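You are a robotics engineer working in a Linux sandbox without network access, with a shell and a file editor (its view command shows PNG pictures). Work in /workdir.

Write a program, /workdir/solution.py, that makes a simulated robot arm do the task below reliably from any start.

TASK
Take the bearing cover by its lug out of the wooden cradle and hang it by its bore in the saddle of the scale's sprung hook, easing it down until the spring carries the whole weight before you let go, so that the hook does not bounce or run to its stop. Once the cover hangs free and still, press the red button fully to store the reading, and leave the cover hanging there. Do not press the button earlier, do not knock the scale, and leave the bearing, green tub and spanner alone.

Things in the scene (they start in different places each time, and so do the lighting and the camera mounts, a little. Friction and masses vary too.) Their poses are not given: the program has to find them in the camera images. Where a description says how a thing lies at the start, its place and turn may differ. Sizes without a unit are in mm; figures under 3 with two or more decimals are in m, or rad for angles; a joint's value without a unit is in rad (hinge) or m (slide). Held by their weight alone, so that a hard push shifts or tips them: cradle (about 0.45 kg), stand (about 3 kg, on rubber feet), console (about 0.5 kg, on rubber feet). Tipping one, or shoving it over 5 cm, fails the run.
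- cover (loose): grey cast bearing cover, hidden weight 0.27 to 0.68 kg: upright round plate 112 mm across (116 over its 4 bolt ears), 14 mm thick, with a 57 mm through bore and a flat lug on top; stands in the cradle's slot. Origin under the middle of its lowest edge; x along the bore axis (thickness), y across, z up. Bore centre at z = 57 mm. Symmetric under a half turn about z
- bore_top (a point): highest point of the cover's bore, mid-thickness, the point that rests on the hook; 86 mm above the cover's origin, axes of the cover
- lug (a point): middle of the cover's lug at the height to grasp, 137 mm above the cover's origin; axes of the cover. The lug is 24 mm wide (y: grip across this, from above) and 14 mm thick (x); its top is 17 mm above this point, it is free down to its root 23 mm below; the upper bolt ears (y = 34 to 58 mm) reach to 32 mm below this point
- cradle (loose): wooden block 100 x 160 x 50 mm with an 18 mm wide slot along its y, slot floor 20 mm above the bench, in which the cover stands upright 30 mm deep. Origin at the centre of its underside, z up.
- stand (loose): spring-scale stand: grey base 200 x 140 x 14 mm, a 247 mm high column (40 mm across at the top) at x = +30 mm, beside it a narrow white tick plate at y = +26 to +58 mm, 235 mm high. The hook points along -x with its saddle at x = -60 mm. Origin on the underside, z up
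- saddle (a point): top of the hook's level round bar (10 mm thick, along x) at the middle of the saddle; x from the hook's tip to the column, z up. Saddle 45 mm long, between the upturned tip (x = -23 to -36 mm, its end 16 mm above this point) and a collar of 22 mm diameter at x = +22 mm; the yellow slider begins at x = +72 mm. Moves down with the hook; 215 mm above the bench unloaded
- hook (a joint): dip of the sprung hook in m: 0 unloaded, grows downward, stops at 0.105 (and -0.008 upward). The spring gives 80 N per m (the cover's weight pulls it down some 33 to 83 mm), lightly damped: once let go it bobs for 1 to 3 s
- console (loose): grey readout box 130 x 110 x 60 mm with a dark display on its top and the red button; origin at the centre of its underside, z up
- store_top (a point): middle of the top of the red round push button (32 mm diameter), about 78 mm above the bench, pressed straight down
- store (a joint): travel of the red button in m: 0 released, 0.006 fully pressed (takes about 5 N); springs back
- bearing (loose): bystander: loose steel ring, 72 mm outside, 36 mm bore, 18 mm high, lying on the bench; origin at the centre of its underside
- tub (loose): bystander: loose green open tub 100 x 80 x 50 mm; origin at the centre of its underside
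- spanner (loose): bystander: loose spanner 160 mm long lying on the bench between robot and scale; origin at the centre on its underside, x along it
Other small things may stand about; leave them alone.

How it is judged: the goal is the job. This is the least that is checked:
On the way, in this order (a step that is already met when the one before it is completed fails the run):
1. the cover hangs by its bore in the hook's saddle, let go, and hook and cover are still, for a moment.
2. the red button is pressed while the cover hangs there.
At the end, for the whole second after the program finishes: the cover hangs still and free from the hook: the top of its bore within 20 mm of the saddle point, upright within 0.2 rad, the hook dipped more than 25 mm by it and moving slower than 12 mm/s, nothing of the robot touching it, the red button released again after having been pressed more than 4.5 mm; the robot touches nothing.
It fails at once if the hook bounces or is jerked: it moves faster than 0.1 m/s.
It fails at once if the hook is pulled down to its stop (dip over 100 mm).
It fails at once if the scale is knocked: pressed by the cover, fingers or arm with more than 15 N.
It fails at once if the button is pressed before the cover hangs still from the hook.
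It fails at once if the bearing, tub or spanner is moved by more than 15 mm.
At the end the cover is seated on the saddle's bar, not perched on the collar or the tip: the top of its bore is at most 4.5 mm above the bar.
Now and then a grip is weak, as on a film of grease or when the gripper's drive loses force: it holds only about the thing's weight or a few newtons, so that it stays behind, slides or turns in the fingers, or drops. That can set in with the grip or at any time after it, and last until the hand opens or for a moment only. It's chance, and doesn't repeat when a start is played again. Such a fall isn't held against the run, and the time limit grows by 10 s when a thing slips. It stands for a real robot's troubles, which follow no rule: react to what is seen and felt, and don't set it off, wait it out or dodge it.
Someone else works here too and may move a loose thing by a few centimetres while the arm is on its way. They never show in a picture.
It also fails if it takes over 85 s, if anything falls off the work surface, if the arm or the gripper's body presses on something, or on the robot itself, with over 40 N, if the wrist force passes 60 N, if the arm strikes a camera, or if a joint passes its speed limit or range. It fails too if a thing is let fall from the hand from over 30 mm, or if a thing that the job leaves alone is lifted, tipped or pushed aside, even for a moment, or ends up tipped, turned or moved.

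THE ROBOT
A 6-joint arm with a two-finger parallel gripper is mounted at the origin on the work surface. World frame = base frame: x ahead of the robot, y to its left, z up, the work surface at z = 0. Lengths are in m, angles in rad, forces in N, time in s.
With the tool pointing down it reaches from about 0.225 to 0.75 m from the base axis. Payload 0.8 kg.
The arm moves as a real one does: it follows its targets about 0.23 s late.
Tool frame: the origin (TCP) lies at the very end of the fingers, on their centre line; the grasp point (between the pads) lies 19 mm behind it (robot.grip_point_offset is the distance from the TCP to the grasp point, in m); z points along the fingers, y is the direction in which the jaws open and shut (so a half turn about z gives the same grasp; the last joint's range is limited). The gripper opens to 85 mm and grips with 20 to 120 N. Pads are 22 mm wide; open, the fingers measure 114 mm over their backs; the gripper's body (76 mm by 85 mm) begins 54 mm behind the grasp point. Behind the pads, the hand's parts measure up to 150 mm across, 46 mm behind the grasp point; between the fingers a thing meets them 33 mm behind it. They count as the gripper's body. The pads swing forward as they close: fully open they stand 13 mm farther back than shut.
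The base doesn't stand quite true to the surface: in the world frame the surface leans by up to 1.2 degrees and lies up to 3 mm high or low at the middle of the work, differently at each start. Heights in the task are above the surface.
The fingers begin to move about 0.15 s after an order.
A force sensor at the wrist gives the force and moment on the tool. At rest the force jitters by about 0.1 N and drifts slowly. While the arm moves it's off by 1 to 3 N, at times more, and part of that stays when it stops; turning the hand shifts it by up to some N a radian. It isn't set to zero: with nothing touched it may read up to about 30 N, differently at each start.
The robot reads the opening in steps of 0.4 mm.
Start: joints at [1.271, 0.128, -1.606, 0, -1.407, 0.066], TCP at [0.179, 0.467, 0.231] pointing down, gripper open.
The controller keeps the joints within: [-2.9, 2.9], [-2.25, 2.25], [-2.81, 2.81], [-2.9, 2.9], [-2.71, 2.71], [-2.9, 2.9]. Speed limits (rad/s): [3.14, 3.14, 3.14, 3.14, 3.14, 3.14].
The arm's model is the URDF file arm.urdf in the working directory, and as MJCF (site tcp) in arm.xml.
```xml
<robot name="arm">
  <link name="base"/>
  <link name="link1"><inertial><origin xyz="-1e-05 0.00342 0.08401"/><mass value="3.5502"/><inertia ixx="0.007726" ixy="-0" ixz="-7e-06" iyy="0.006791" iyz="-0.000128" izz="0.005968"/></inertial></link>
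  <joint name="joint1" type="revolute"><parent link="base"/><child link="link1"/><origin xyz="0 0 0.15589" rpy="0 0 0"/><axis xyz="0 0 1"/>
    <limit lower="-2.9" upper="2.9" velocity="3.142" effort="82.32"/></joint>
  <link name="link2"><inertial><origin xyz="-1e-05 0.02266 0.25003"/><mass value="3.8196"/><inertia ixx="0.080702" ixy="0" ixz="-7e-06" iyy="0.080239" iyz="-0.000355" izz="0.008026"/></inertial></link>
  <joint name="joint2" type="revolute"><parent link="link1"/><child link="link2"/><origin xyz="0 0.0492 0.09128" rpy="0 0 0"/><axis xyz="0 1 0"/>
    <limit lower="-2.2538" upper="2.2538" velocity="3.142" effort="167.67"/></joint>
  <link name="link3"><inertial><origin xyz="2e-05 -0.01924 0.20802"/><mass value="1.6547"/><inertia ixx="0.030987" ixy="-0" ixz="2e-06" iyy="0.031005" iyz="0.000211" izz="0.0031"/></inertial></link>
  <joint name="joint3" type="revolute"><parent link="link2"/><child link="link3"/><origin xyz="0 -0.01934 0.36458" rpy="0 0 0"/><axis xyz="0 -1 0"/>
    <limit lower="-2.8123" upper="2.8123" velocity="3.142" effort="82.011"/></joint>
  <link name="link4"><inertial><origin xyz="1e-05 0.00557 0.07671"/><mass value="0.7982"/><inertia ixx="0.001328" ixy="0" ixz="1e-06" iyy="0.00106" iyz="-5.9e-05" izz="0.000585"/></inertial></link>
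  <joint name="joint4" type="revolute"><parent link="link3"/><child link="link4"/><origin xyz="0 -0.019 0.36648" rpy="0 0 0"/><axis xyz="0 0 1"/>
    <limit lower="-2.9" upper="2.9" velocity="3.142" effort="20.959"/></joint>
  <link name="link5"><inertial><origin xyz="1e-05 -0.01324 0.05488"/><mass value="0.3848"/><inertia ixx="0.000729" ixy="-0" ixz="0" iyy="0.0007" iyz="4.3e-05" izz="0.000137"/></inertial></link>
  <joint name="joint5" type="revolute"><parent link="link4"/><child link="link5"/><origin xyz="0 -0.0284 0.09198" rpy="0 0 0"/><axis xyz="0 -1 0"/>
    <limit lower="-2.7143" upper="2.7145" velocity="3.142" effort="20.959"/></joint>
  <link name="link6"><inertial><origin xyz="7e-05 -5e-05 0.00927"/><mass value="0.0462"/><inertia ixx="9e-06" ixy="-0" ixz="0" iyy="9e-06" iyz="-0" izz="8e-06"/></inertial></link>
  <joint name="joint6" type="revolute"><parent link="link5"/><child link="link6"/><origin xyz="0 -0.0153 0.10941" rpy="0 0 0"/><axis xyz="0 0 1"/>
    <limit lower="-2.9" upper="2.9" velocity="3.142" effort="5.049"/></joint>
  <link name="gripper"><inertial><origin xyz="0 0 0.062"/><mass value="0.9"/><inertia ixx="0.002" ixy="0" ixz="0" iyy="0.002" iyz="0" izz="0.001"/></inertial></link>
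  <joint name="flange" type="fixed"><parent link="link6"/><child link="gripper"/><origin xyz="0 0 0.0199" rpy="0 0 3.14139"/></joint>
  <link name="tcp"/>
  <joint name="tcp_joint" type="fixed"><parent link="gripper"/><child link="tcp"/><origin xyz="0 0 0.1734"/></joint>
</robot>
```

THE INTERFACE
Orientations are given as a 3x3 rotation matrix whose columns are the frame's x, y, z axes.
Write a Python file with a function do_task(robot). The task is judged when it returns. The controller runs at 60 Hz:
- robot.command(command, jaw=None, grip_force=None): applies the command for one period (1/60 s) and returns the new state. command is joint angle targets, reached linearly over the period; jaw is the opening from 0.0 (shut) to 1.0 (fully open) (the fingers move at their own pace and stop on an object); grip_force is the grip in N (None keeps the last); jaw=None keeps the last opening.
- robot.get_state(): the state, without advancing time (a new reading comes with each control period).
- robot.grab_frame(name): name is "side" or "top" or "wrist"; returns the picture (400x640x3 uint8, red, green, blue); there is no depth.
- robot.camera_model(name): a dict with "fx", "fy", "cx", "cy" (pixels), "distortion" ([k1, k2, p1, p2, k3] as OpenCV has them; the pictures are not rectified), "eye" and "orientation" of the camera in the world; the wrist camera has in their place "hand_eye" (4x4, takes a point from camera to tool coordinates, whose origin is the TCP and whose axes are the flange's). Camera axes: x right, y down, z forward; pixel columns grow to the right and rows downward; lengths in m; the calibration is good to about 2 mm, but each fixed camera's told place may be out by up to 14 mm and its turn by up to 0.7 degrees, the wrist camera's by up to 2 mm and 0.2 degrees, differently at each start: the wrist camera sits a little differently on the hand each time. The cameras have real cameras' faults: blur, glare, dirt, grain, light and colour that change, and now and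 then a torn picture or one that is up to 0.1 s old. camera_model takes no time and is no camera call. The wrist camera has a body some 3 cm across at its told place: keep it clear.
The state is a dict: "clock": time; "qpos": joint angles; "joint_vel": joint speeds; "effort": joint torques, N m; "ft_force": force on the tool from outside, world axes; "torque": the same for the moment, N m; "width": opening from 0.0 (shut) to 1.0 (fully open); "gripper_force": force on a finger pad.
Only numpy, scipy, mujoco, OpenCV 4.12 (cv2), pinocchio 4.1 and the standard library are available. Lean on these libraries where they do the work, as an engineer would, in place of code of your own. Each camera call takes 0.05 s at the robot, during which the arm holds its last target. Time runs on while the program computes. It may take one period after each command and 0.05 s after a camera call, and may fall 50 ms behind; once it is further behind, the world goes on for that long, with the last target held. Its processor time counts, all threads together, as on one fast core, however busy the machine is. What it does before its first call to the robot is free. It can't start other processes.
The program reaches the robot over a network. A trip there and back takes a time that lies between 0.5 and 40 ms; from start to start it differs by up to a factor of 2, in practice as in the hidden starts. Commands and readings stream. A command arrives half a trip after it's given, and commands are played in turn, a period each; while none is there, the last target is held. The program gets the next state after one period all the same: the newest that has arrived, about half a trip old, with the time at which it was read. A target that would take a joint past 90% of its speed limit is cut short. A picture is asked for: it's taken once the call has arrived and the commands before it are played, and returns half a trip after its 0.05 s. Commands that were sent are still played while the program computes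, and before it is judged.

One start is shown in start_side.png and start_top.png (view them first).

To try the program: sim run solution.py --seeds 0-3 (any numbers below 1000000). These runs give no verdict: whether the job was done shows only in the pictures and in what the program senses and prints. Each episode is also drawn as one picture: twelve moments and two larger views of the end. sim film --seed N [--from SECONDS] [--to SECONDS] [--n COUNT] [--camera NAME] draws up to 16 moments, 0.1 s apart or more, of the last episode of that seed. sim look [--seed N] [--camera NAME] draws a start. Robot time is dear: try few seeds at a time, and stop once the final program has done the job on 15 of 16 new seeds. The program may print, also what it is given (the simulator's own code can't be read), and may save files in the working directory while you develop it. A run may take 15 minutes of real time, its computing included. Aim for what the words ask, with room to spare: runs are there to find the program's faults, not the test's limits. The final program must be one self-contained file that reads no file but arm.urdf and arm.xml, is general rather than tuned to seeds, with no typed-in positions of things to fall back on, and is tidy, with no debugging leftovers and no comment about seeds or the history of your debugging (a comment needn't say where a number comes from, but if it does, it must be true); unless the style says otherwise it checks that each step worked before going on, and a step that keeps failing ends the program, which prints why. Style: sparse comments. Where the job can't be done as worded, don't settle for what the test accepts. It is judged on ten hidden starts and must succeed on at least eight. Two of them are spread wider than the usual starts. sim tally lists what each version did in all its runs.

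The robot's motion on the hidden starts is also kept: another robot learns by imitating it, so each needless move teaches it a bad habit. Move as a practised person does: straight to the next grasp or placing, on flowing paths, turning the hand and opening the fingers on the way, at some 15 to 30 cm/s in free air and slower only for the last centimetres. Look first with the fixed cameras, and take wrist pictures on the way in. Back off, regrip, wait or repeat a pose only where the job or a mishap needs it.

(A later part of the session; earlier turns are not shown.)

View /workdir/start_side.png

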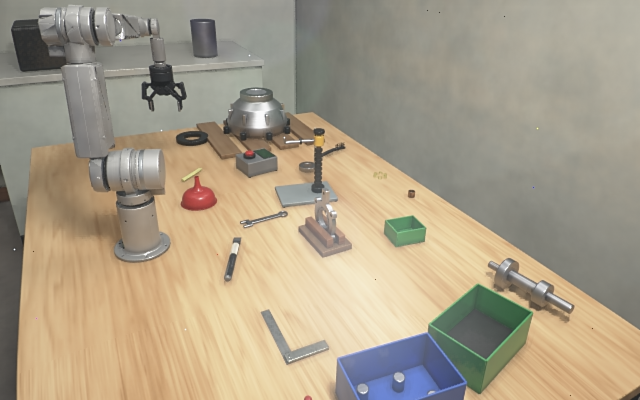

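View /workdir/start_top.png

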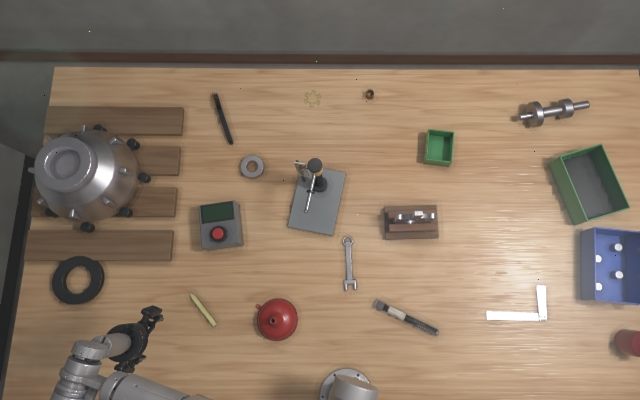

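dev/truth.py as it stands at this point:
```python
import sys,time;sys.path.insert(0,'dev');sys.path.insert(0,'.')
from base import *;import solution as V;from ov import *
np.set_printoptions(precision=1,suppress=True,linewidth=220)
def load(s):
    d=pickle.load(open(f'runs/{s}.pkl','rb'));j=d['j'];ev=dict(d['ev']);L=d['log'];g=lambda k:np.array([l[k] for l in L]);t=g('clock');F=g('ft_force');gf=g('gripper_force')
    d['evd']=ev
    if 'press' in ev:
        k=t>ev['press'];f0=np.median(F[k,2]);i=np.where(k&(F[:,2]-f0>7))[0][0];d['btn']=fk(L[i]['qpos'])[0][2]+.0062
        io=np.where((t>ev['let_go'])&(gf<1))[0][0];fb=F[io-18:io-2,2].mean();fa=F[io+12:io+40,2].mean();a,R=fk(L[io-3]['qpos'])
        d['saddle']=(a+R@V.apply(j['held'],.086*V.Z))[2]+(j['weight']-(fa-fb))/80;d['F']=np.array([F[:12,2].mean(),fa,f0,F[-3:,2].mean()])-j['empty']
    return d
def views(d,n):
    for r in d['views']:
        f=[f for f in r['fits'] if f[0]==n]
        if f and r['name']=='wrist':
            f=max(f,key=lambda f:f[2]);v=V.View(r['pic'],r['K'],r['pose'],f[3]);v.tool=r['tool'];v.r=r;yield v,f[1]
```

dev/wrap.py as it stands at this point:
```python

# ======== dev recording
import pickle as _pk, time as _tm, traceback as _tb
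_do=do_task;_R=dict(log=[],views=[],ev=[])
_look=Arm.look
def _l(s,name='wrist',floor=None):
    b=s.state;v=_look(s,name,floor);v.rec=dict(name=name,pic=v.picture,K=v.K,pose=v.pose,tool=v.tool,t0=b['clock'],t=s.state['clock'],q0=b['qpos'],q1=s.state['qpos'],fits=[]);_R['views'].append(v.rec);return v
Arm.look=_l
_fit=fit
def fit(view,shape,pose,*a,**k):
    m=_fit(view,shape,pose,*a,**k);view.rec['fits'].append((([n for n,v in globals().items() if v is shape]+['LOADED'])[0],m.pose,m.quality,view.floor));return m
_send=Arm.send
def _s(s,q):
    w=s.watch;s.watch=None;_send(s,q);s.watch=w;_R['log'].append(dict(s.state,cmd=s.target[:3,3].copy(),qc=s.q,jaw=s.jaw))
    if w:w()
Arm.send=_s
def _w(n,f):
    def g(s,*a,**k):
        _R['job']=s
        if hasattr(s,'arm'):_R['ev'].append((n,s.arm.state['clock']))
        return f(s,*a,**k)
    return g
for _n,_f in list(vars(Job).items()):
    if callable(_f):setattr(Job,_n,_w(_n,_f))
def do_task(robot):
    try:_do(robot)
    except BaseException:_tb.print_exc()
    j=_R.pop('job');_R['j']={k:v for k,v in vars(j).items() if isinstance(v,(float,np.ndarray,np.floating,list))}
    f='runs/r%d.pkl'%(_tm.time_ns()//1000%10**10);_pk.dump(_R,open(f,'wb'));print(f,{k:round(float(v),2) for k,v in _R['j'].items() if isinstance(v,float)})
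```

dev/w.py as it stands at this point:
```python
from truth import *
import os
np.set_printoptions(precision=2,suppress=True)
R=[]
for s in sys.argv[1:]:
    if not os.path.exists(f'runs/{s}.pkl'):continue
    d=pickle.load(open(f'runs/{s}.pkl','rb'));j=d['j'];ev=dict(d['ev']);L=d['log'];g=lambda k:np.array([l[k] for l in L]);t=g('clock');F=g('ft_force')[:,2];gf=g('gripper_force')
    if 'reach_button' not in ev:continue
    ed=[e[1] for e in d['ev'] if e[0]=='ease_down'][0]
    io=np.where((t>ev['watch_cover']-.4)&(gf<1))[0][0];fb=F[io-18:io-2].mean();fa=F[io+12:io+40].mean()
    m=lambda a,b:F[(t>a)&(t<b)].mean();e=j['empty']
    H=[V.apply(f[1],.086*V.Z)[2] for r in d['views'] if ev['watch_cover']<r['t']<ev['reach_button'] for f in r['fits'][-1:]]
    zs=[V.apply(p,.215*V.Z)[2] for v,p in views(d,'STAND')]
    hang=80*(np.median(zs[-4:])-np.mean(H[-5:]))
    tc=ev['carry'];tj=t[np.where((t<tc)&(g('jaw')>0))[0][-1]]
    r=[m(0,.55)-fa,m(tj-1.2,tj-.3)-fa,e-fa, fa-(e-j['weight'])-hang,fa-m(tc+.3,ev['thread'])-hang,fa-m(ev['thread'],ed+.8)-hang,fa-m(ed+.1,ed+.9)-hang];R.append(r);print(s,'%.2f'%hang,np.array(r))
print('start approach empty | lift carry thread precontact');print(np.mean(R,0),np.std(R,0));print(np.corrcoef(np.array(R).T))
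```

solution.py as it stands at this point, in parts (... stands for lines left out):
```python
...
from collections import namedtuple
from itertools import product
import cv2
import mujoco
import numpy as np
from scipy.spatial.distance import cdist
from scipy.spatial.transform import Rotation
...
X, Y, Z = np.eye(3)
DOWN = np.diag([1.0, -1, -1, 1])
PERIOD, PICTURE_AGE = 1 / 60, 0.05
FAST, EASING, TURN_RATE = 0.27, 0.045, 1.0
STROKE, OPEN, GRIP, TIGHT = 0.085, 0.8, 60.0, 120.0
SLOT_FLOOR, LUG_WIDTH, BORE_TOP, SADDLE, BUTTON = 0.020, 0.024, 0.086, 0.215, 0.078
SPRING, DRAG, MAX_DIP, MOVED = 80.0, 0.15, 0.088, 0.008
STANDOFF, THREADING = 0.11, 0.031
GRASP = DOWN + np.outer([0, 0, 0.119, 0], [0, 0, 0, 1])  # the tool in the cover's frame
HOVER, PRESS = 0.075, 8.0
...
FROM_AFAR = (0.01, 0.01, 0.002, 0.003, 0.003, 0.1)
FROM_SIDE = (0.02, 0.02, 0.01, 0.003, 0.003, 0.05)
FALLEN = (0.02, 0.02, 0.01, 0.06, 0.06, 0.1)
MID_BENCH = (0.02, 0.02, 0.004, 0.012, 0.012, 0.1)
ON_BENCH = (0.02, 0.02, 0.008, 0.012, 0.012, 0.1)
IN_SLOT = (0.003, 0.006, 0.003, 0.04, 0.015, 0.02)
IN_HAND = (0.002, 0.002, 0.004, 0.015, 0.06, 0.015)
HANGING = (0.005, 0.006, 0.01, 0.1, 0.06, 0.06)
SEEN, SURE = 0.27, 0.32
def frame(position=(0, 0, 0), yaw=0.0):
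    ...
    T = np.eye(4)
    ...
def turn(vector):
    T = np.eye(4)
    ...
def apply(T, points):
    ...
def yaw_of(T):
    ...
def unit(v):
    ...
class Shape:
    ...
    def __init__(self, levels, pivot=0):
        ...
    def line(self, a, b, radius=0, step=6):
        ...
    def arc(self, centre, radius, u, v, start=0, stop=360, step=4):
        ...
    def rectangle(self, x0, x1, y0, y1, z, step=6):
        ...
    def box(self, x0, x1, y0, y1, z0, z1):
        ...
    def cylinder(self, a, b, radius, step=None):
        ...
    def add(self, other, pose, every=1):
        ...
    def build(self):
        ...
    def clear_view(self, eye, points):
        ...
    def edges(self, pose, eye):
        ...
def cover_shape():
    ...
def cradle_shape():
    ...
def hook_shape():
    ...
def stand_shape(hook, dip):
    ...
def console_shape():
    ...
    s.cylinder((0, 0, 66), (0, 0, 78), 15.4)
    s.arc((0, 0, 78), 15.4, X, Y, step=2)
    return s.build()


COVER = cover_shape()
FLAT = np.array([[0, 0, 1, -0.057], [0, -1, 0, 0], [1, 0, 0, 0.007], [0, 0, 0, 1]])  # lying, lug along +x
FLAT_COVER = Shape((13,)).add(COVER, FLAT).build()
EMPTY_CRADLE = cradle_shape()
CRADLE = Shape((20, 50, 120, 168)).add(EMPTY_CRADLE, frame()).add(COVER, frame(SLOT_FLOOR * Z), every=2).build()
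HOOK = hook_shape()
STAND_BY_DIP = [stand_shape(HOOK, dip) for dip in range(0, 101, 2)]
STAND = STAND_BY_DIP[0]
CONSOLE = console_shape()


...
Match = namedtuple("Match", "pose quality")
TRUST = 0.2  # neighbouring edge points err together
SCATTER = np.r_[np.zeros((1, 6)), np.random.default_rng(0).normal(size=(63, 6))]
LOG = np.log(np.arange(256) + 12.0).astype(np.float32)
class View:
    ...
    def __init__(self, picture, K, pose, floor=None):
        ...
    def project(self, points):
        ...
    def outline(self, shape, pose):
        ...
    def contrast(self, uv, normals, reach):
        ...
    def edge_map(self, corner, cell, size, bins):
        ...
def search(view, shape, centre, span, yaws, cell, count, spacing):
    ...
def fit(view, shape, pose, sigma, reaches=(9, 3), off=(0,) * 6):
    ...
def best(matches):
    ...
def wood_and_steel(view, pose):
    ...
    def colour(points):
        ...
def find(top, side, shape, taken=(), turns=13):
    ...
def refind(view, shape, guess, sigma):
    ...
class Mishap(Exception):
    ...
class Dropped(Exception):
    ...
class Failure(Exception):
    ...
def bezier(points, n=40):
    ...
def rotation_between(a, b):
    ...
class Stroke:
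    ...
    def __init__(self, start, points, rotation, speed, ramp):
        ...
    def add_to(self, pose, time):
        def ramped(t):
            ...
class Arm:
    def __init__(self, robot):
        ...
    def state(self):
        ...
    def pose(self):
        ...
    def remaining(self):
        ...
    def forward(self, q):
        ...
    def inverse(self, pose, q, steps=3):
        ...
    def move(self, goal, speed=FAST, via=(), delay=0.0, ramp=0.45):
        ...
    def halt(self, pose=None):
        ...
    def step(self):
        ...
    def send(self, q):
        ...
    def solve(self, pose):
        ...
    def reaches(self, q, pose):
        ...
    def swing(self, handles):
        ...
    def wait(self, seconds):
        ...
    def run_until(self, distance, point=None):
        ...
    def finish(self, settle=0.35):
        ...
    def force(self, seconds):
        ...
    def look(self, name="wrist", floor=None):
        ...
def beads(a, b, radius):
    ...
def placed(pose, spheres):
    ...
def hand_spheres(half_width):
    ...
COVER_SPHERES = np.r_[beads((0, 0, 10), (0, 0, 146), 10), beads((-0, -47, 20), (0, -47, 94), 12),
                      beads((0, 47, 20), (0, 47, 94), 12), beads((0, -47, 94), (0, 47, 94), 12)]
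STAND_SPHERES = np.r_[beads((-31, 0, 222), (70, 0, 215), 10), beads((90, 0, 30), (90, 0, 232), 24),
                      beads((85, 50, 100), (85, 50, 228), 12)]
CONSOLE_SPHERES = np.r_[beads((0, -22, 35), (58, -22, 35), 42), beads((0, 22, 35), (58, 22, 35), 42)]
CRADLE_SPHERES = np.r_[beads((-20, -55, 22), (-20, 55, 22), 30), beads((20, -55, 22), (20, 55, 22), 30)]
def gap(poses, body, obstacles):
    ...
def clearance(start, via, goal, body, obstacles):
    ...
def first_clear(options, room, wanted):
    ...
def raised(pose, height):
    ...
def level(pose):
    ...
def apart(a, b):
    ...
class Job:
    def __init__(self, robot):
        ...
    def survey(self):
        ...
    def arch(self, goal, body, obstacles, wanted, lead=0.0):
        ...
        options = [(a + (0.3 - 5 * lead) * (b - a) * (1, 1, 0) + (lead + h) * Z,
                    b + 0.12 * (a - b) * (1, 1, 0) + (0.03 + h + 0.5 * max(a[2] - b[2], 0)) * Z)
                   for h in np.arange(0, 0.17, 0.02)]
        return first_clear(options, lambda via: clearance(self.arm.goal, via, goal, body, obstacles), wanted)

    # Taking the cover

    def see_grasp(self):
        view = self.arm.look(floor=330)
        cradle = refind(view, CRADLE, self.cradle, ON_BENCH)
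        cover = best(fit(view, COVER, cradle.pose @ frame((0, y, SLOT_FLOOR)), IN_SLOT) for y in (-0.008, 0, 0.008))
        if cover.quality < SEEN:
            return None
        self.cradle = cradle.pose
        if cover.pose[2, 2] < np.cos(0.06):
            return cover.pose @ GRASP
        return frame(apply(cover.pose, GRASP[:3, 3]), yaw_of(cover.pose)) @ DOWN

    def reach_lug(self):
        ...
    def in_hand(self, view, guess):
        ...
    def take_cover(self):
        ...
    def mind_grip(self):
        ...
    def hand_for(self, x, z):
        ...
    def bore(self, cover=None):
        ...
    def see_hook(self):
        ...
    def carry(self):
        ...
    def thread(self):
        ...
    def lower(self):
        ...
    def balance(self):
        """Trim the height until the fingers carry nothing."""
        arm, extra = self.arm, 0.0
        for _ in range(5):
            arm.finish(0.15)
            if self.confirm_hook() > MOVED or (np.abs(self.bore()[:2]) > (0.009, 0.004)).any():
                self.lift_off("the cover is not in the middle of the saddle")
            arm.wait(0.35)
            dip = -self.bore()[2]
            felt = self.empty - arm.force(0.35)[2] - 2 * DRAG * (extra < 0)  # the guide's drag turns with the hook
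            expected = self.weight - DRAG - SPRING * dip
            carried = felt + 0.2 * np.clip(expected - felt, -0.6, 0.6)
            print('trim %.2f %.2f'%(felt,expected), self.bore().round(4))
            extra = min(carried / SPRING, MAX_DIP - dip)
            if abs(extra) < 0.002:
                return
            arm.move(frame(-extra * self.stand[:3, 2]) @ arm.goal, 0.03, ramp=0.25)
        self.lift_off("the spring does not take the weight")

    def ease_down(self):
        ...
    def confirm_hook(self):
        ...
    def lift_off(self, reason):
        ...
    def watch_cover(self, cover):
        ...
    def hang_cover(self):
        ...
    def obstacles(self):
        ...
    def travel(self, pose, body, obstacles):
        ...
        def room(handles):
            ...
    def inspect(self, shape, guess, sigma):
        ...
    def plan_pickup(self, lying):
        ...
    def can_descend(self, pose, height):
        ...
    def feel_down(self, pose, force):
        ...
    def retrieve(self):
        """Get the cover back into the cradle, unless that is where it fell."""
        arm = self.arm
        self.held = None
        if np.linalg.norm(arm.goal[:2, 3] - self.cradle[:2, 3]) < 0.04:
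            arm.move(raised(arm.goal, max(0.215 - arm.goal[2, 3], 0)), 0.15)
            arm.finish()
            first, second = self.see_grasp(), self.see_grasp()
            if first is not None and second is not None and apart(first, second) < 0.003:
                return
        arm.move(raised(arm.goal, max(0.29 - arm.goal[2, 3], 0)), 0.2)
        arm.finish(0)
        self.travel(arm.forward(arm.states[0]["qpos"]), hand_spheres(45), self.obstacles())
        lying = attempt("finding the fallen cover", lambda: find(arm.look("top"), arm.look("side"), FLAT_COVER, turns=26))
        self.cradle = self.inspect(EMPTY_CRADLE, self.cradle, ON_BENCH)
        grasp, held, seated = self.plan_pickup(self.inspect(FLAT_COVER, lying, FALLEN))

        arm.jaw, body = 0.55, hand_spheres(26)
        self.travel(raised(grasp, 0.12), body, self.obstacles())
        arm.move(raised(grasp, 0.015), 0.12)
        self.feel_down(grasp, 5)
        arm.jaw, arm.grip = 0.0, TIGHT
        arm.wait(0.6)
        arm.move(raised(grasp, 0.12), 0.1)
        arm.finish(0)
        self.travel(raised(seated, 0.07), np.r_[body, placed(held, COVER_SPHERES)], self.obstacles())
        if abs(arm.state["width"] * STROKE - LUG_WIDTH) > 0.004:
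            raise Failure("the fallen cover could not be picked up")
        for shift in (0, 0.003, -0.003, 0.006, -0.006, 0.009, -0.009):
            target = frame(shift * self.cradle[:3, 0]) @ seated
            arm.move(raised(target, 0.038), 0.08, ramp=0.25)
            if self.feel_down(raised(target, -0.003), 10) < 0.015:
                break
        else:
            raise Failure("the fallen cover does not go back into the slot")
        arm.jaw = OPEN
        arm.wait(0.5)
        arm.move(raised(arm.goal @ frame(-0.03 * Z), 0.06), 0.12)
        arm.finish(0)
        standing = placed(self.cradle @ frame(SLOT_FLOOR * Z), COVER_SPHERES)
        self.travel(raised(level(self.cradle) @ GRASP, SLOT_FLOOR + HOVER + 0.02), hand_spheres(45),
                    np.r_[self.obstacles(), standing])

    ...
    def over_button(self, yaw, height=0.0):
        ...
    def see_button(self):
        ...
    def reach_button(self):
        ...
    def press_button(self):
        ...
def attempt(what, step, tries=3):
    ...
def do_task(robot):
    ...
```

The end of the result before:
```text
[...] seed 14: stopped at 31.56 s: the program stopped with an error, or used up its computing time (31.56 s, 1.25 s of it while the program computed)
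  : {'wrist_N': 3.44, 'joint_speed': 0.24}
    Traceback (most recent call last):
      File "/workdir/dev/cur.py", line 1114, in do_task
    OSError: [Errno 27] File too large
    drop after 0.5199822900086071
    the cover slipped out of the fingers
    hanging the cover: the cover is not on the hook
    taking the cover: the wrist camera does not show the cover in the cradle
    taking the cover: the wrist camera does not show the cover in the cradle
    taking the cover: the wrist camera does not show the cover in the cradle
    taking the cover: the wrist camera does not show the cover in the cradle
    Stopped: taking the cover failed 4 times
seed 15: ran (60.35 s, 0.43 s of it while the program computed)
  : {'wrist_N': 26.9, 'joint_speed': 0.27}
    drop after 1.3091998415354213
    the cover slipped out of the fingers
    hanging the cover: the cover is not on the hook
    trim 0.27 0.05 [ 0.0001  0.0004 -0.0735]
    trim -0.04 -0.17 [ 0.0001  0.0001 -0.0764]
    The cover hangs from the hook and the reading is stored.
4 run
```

```bash
cd /workdir; rm -f runs/r*.pkl; sim film --seed 15 --from 8 --to 48 --n 16 --camera side; sim film --seed 14 --from 6 --to 14 --n 8 --camera wrist; python dev/show.py 13 2.5 9|cut -c1-200; sed -i "s/pic=v.picture,/pic=v.picture if len(_R['views'])<75 else v.picture[::8,::8].copy(),/" dev/wrap.py
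```

```text
picture: /workdir/pics/part_0_15.png
picture: /workdir/pics/part_1_14.png
survey@0.0 hang_cover@0.1 take_cover@0.1 reach_lug@0.1 take_cover@5.7 reach_lug@5.7 carry@7.7 hang_cover@9.8 retrieve@9.8 travel@10.1 inspect@12.9 travel@12.9 inspect@15.4 travel@15.4 plan_pickup@17.7
2.65 wrist | CRADLE q0.52 [ 0.39    0.3843 -0.0001] [-0.006 -0.011  0.634] | COVER q0.55 [0.388  0.3835 0.1562] [ 0.004 -0.015  0.634] hand [-0.5  0.4 -3.2]
2.92 wrist | CRADLE q0.49 [0.3902 0.3844 0.0029] [-0.005 -0.012  0.633] | COVER q0.51 [0.3882 0.3834 0.1592] [ 0.014 -0.015  0.629] hand [ -0.3   0.3 -17.6]
3.17 wrist | CRADLE q0.51 [0.3903 0.3845 0.0035] [-0.003 -0.013  0.631] | COVER q0.54 [0.388  0.3833 0.1596] [ 0.017 -0.023  0.627] hand [ -0.4   0.3 -20.6]
4.51 top | STAND q0.68 [ 0.4836 -0.0755  0.2147] [ 0.001 -0.001  0.154]
4.58 wrist | COVER q0.50 [0.3885 0.3821 0.1585] [-0.003 -0.017  0.628] hand [-0.9  1.5 -8. ]
5.79 wrist | CRADLE q0.56 [0.3903 0.3842 0.0027] [ 0.01  -0.013  0.628] | COVER q0.51 [0.3894 0.3812 0.1589] [ 0.017 -0.018  0.624] hand [ -0.6   2.7 -17.7]
6.06 wrist | CRADLE q0.56 [0.3903 0.3842 0.0027] [ 0.01  -0.013  0.627] | COVER q0.53 [0.3894 0.381  0.1588] [ 0.02  -0.02   0.623] hand [ -0.7   2.7 -17.6]
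7.39 top | STAND q0.69 [ 0.4836 -0.0757  0.2147] [ 0.002 -0.001  0.156]
7.45 wrist | COVER q0.53 [0.3898 0.3807 0.1676] [-0.001 -0.012  0.627] hand [ -0.1   0.9 -17.8]
```

View /workdir/pics/part_0_15.png

View /workdir/pics/part_1_14.png

View /workdir/m.png

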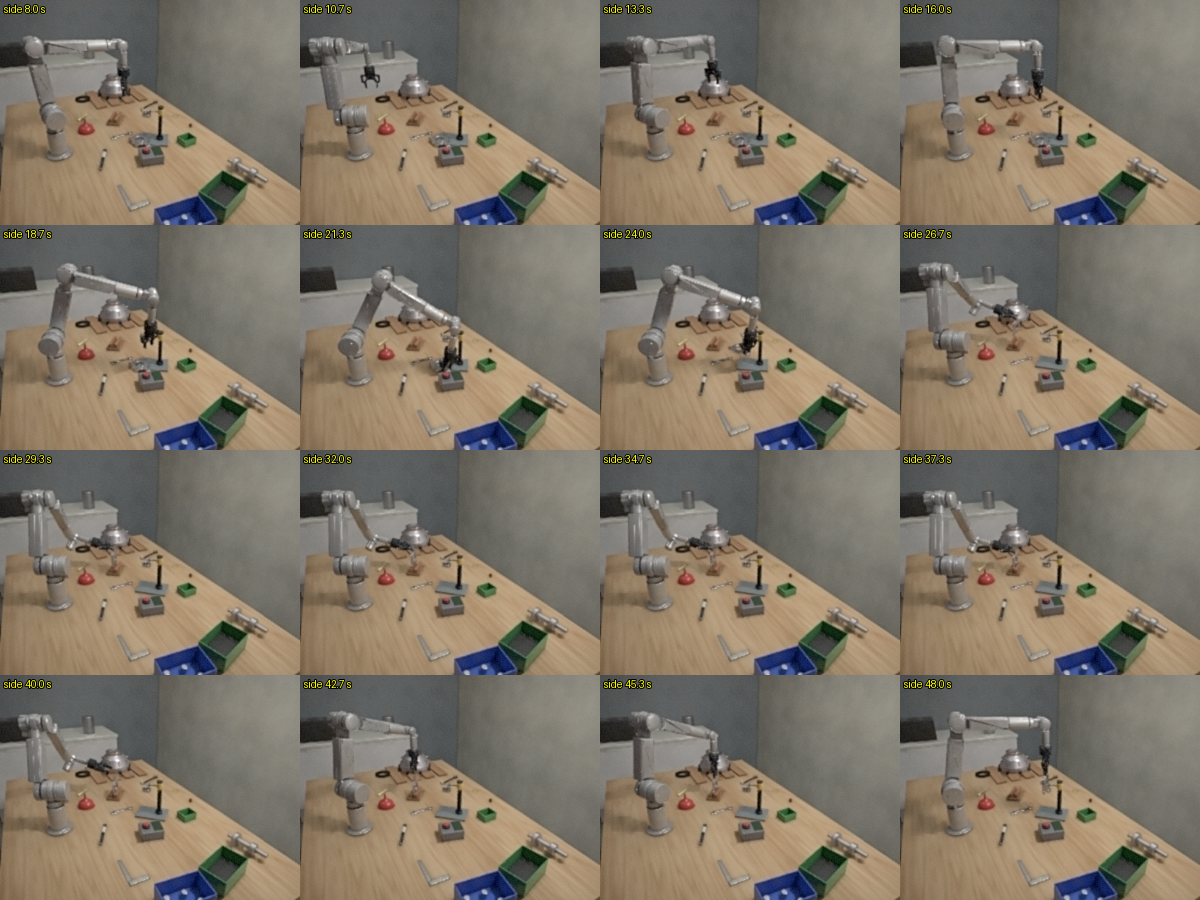

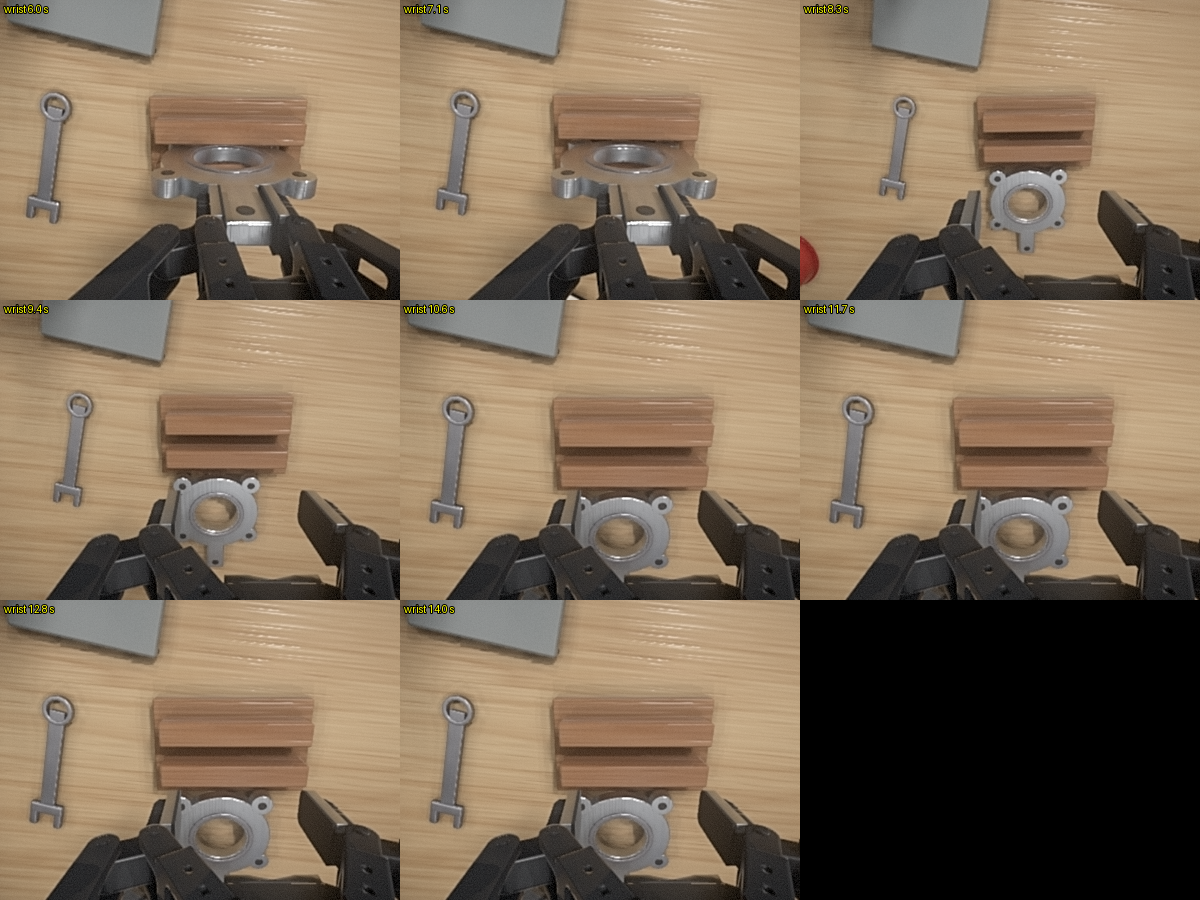

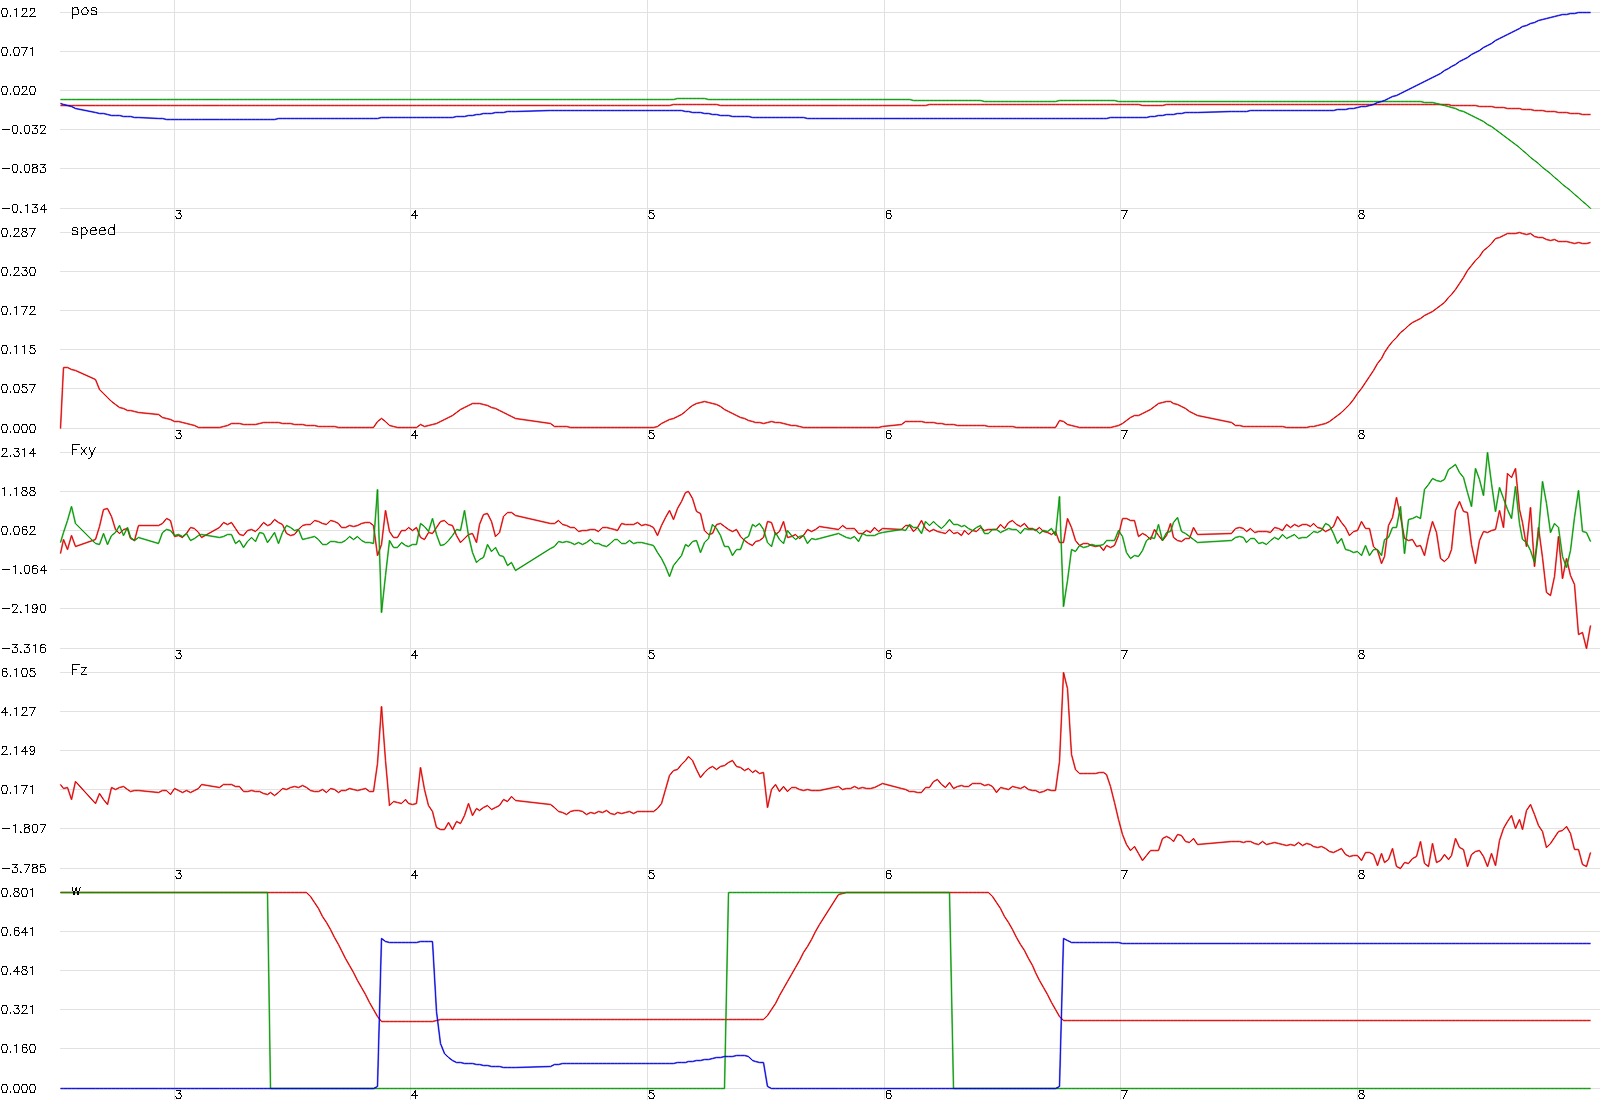

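```bash
cd /workdir; python - <<'E'
import sys;sys.path.insert(0,'dev')
from truth import *
for s in(13,15):
    d=pickle.load(open(f'runs/{s}.pkl','rb'));print([(e[0],round(e[1],1)) for e in d['ev'] if e[0] in('feel_down','travel','take_cover')])
    for r in d['views']:
        for n in('FLAT_COVER','EMPTY_CRADLE'):
            f=[f for f in r['fits'] if f[0]==n]
            if f:f=max(f,key=lambda f:f[2]);print(r['name'],n,'%.2f'%f[2],f[1][:3,3]*1e3,Rot.from_matrix(f[1][:3,:3]).as_euler('xyz')*100)
s=open('solution.py').read()
def rep(a,b):
    global s
    assert a in s,a
    s=s.replace(a,b)
rep("def see_grasp(self):","def see_grasp(self, least=SEEN):");rep("if cover.quality < SEEN:","if cover.quality < least:")
rep("self.see_grasp(), self.see_grasp()","self.see_grasp(0.35), self.see_grasp(0.35)")
rep("arm, extra = self.arm, 0.0","arm, extra, rests = self.arm, 0.0, []")
rep('''            carried = felt + 0.2 * np.clip(expected - felt, -0.6, 0.6)
''','''            rests.append(dip + (felt + 0.2 * np.clip(expected - felt, -0.6, 0.6)) / SPRING)
''')
rep("extra = min(carried / SPRING, MAX_DIP - dip)\n            if abs(extra) < 0.002:","extra = min(np.mean(rests), MAX_DIP) - dip\n            if abs(extra) < 0.0025:")
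open('solution.py','w').write(s)
E
python dev/show.py 15 18 42 >/dev/null
```

View /workdir/m.png

```text
[('take_cover', 0.1), ('take_cover', 5.7), ('travel', 10.1), ('travel', 12.9), ('travel', 15.4), ('travel', 17.7), ('feel_down', 19.4), ('travel', 24.5), ('feel_down', 26.7), ('travel', 31.4), ('take_cover', 33.4)]
top FLAT_COVER 0.78 [266.  187.7  -0.1] [ -0.   -0.  208.2]
side FLAT_COVER 0.44 [263.3 173.   -5.6] [ -0.   -0.  207.1]
wrist EMPTY_CRADLE 0.57 [390.1 384.2   6.8] [ 0.4  0.1 63.2]
wrist EMPTY_CRADLE 0.57 [390.1 384.2   6.7] [ 0.4  0.1 63.2]
wrist FLAT_COVER 0.70 [251.9 174.1  -3.6] [  1.3   0.  208. ]
wrist FLAT_COVER 0.70 [251.9 174.1  -3.4] [  1.4  -0.1 208.1]
[('take_cover', 0.1), ('travel', 7.4), ('travel', 10.8), ('travel', 13.8), ('travel', 16.8), ('feel_down', 18.8), ('travel', 23.8), ('feel_down', 26.9), ('feel_down', 28.8), ('feel_down', 30.4), ('feel_down', 32.0), ('feel_down', 33.6), ('feel_down', 35.3), ('travel', 39.7), ('take_cover', 41.9)]
top FLAT_COVER 0.77 [480.1 -92.9  -0. ] [   0.    -0.  -137.8]
side FLAT_COVER 0.52 [481.2 -87.9  -3.1] [  -0.    -0.  -139.4]
wrist EMPTY_CRADLE 0.56 [444.3 254.   -2.1] [  0.    0.2 -62.3]
wrist EMPTY_CRADLE 0.56 [444.3 254.   -2. ] [  0.    0.2 -62.3]
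wrist FLAT_COVER 0.58 [478.8 -97.9   2. ] [  -0.2   -0.5 -137.9]
wrist FLAT_COVER 0.57 [478.7 -97.9   1.3] [  -1.    -0.7 -138.1]
```

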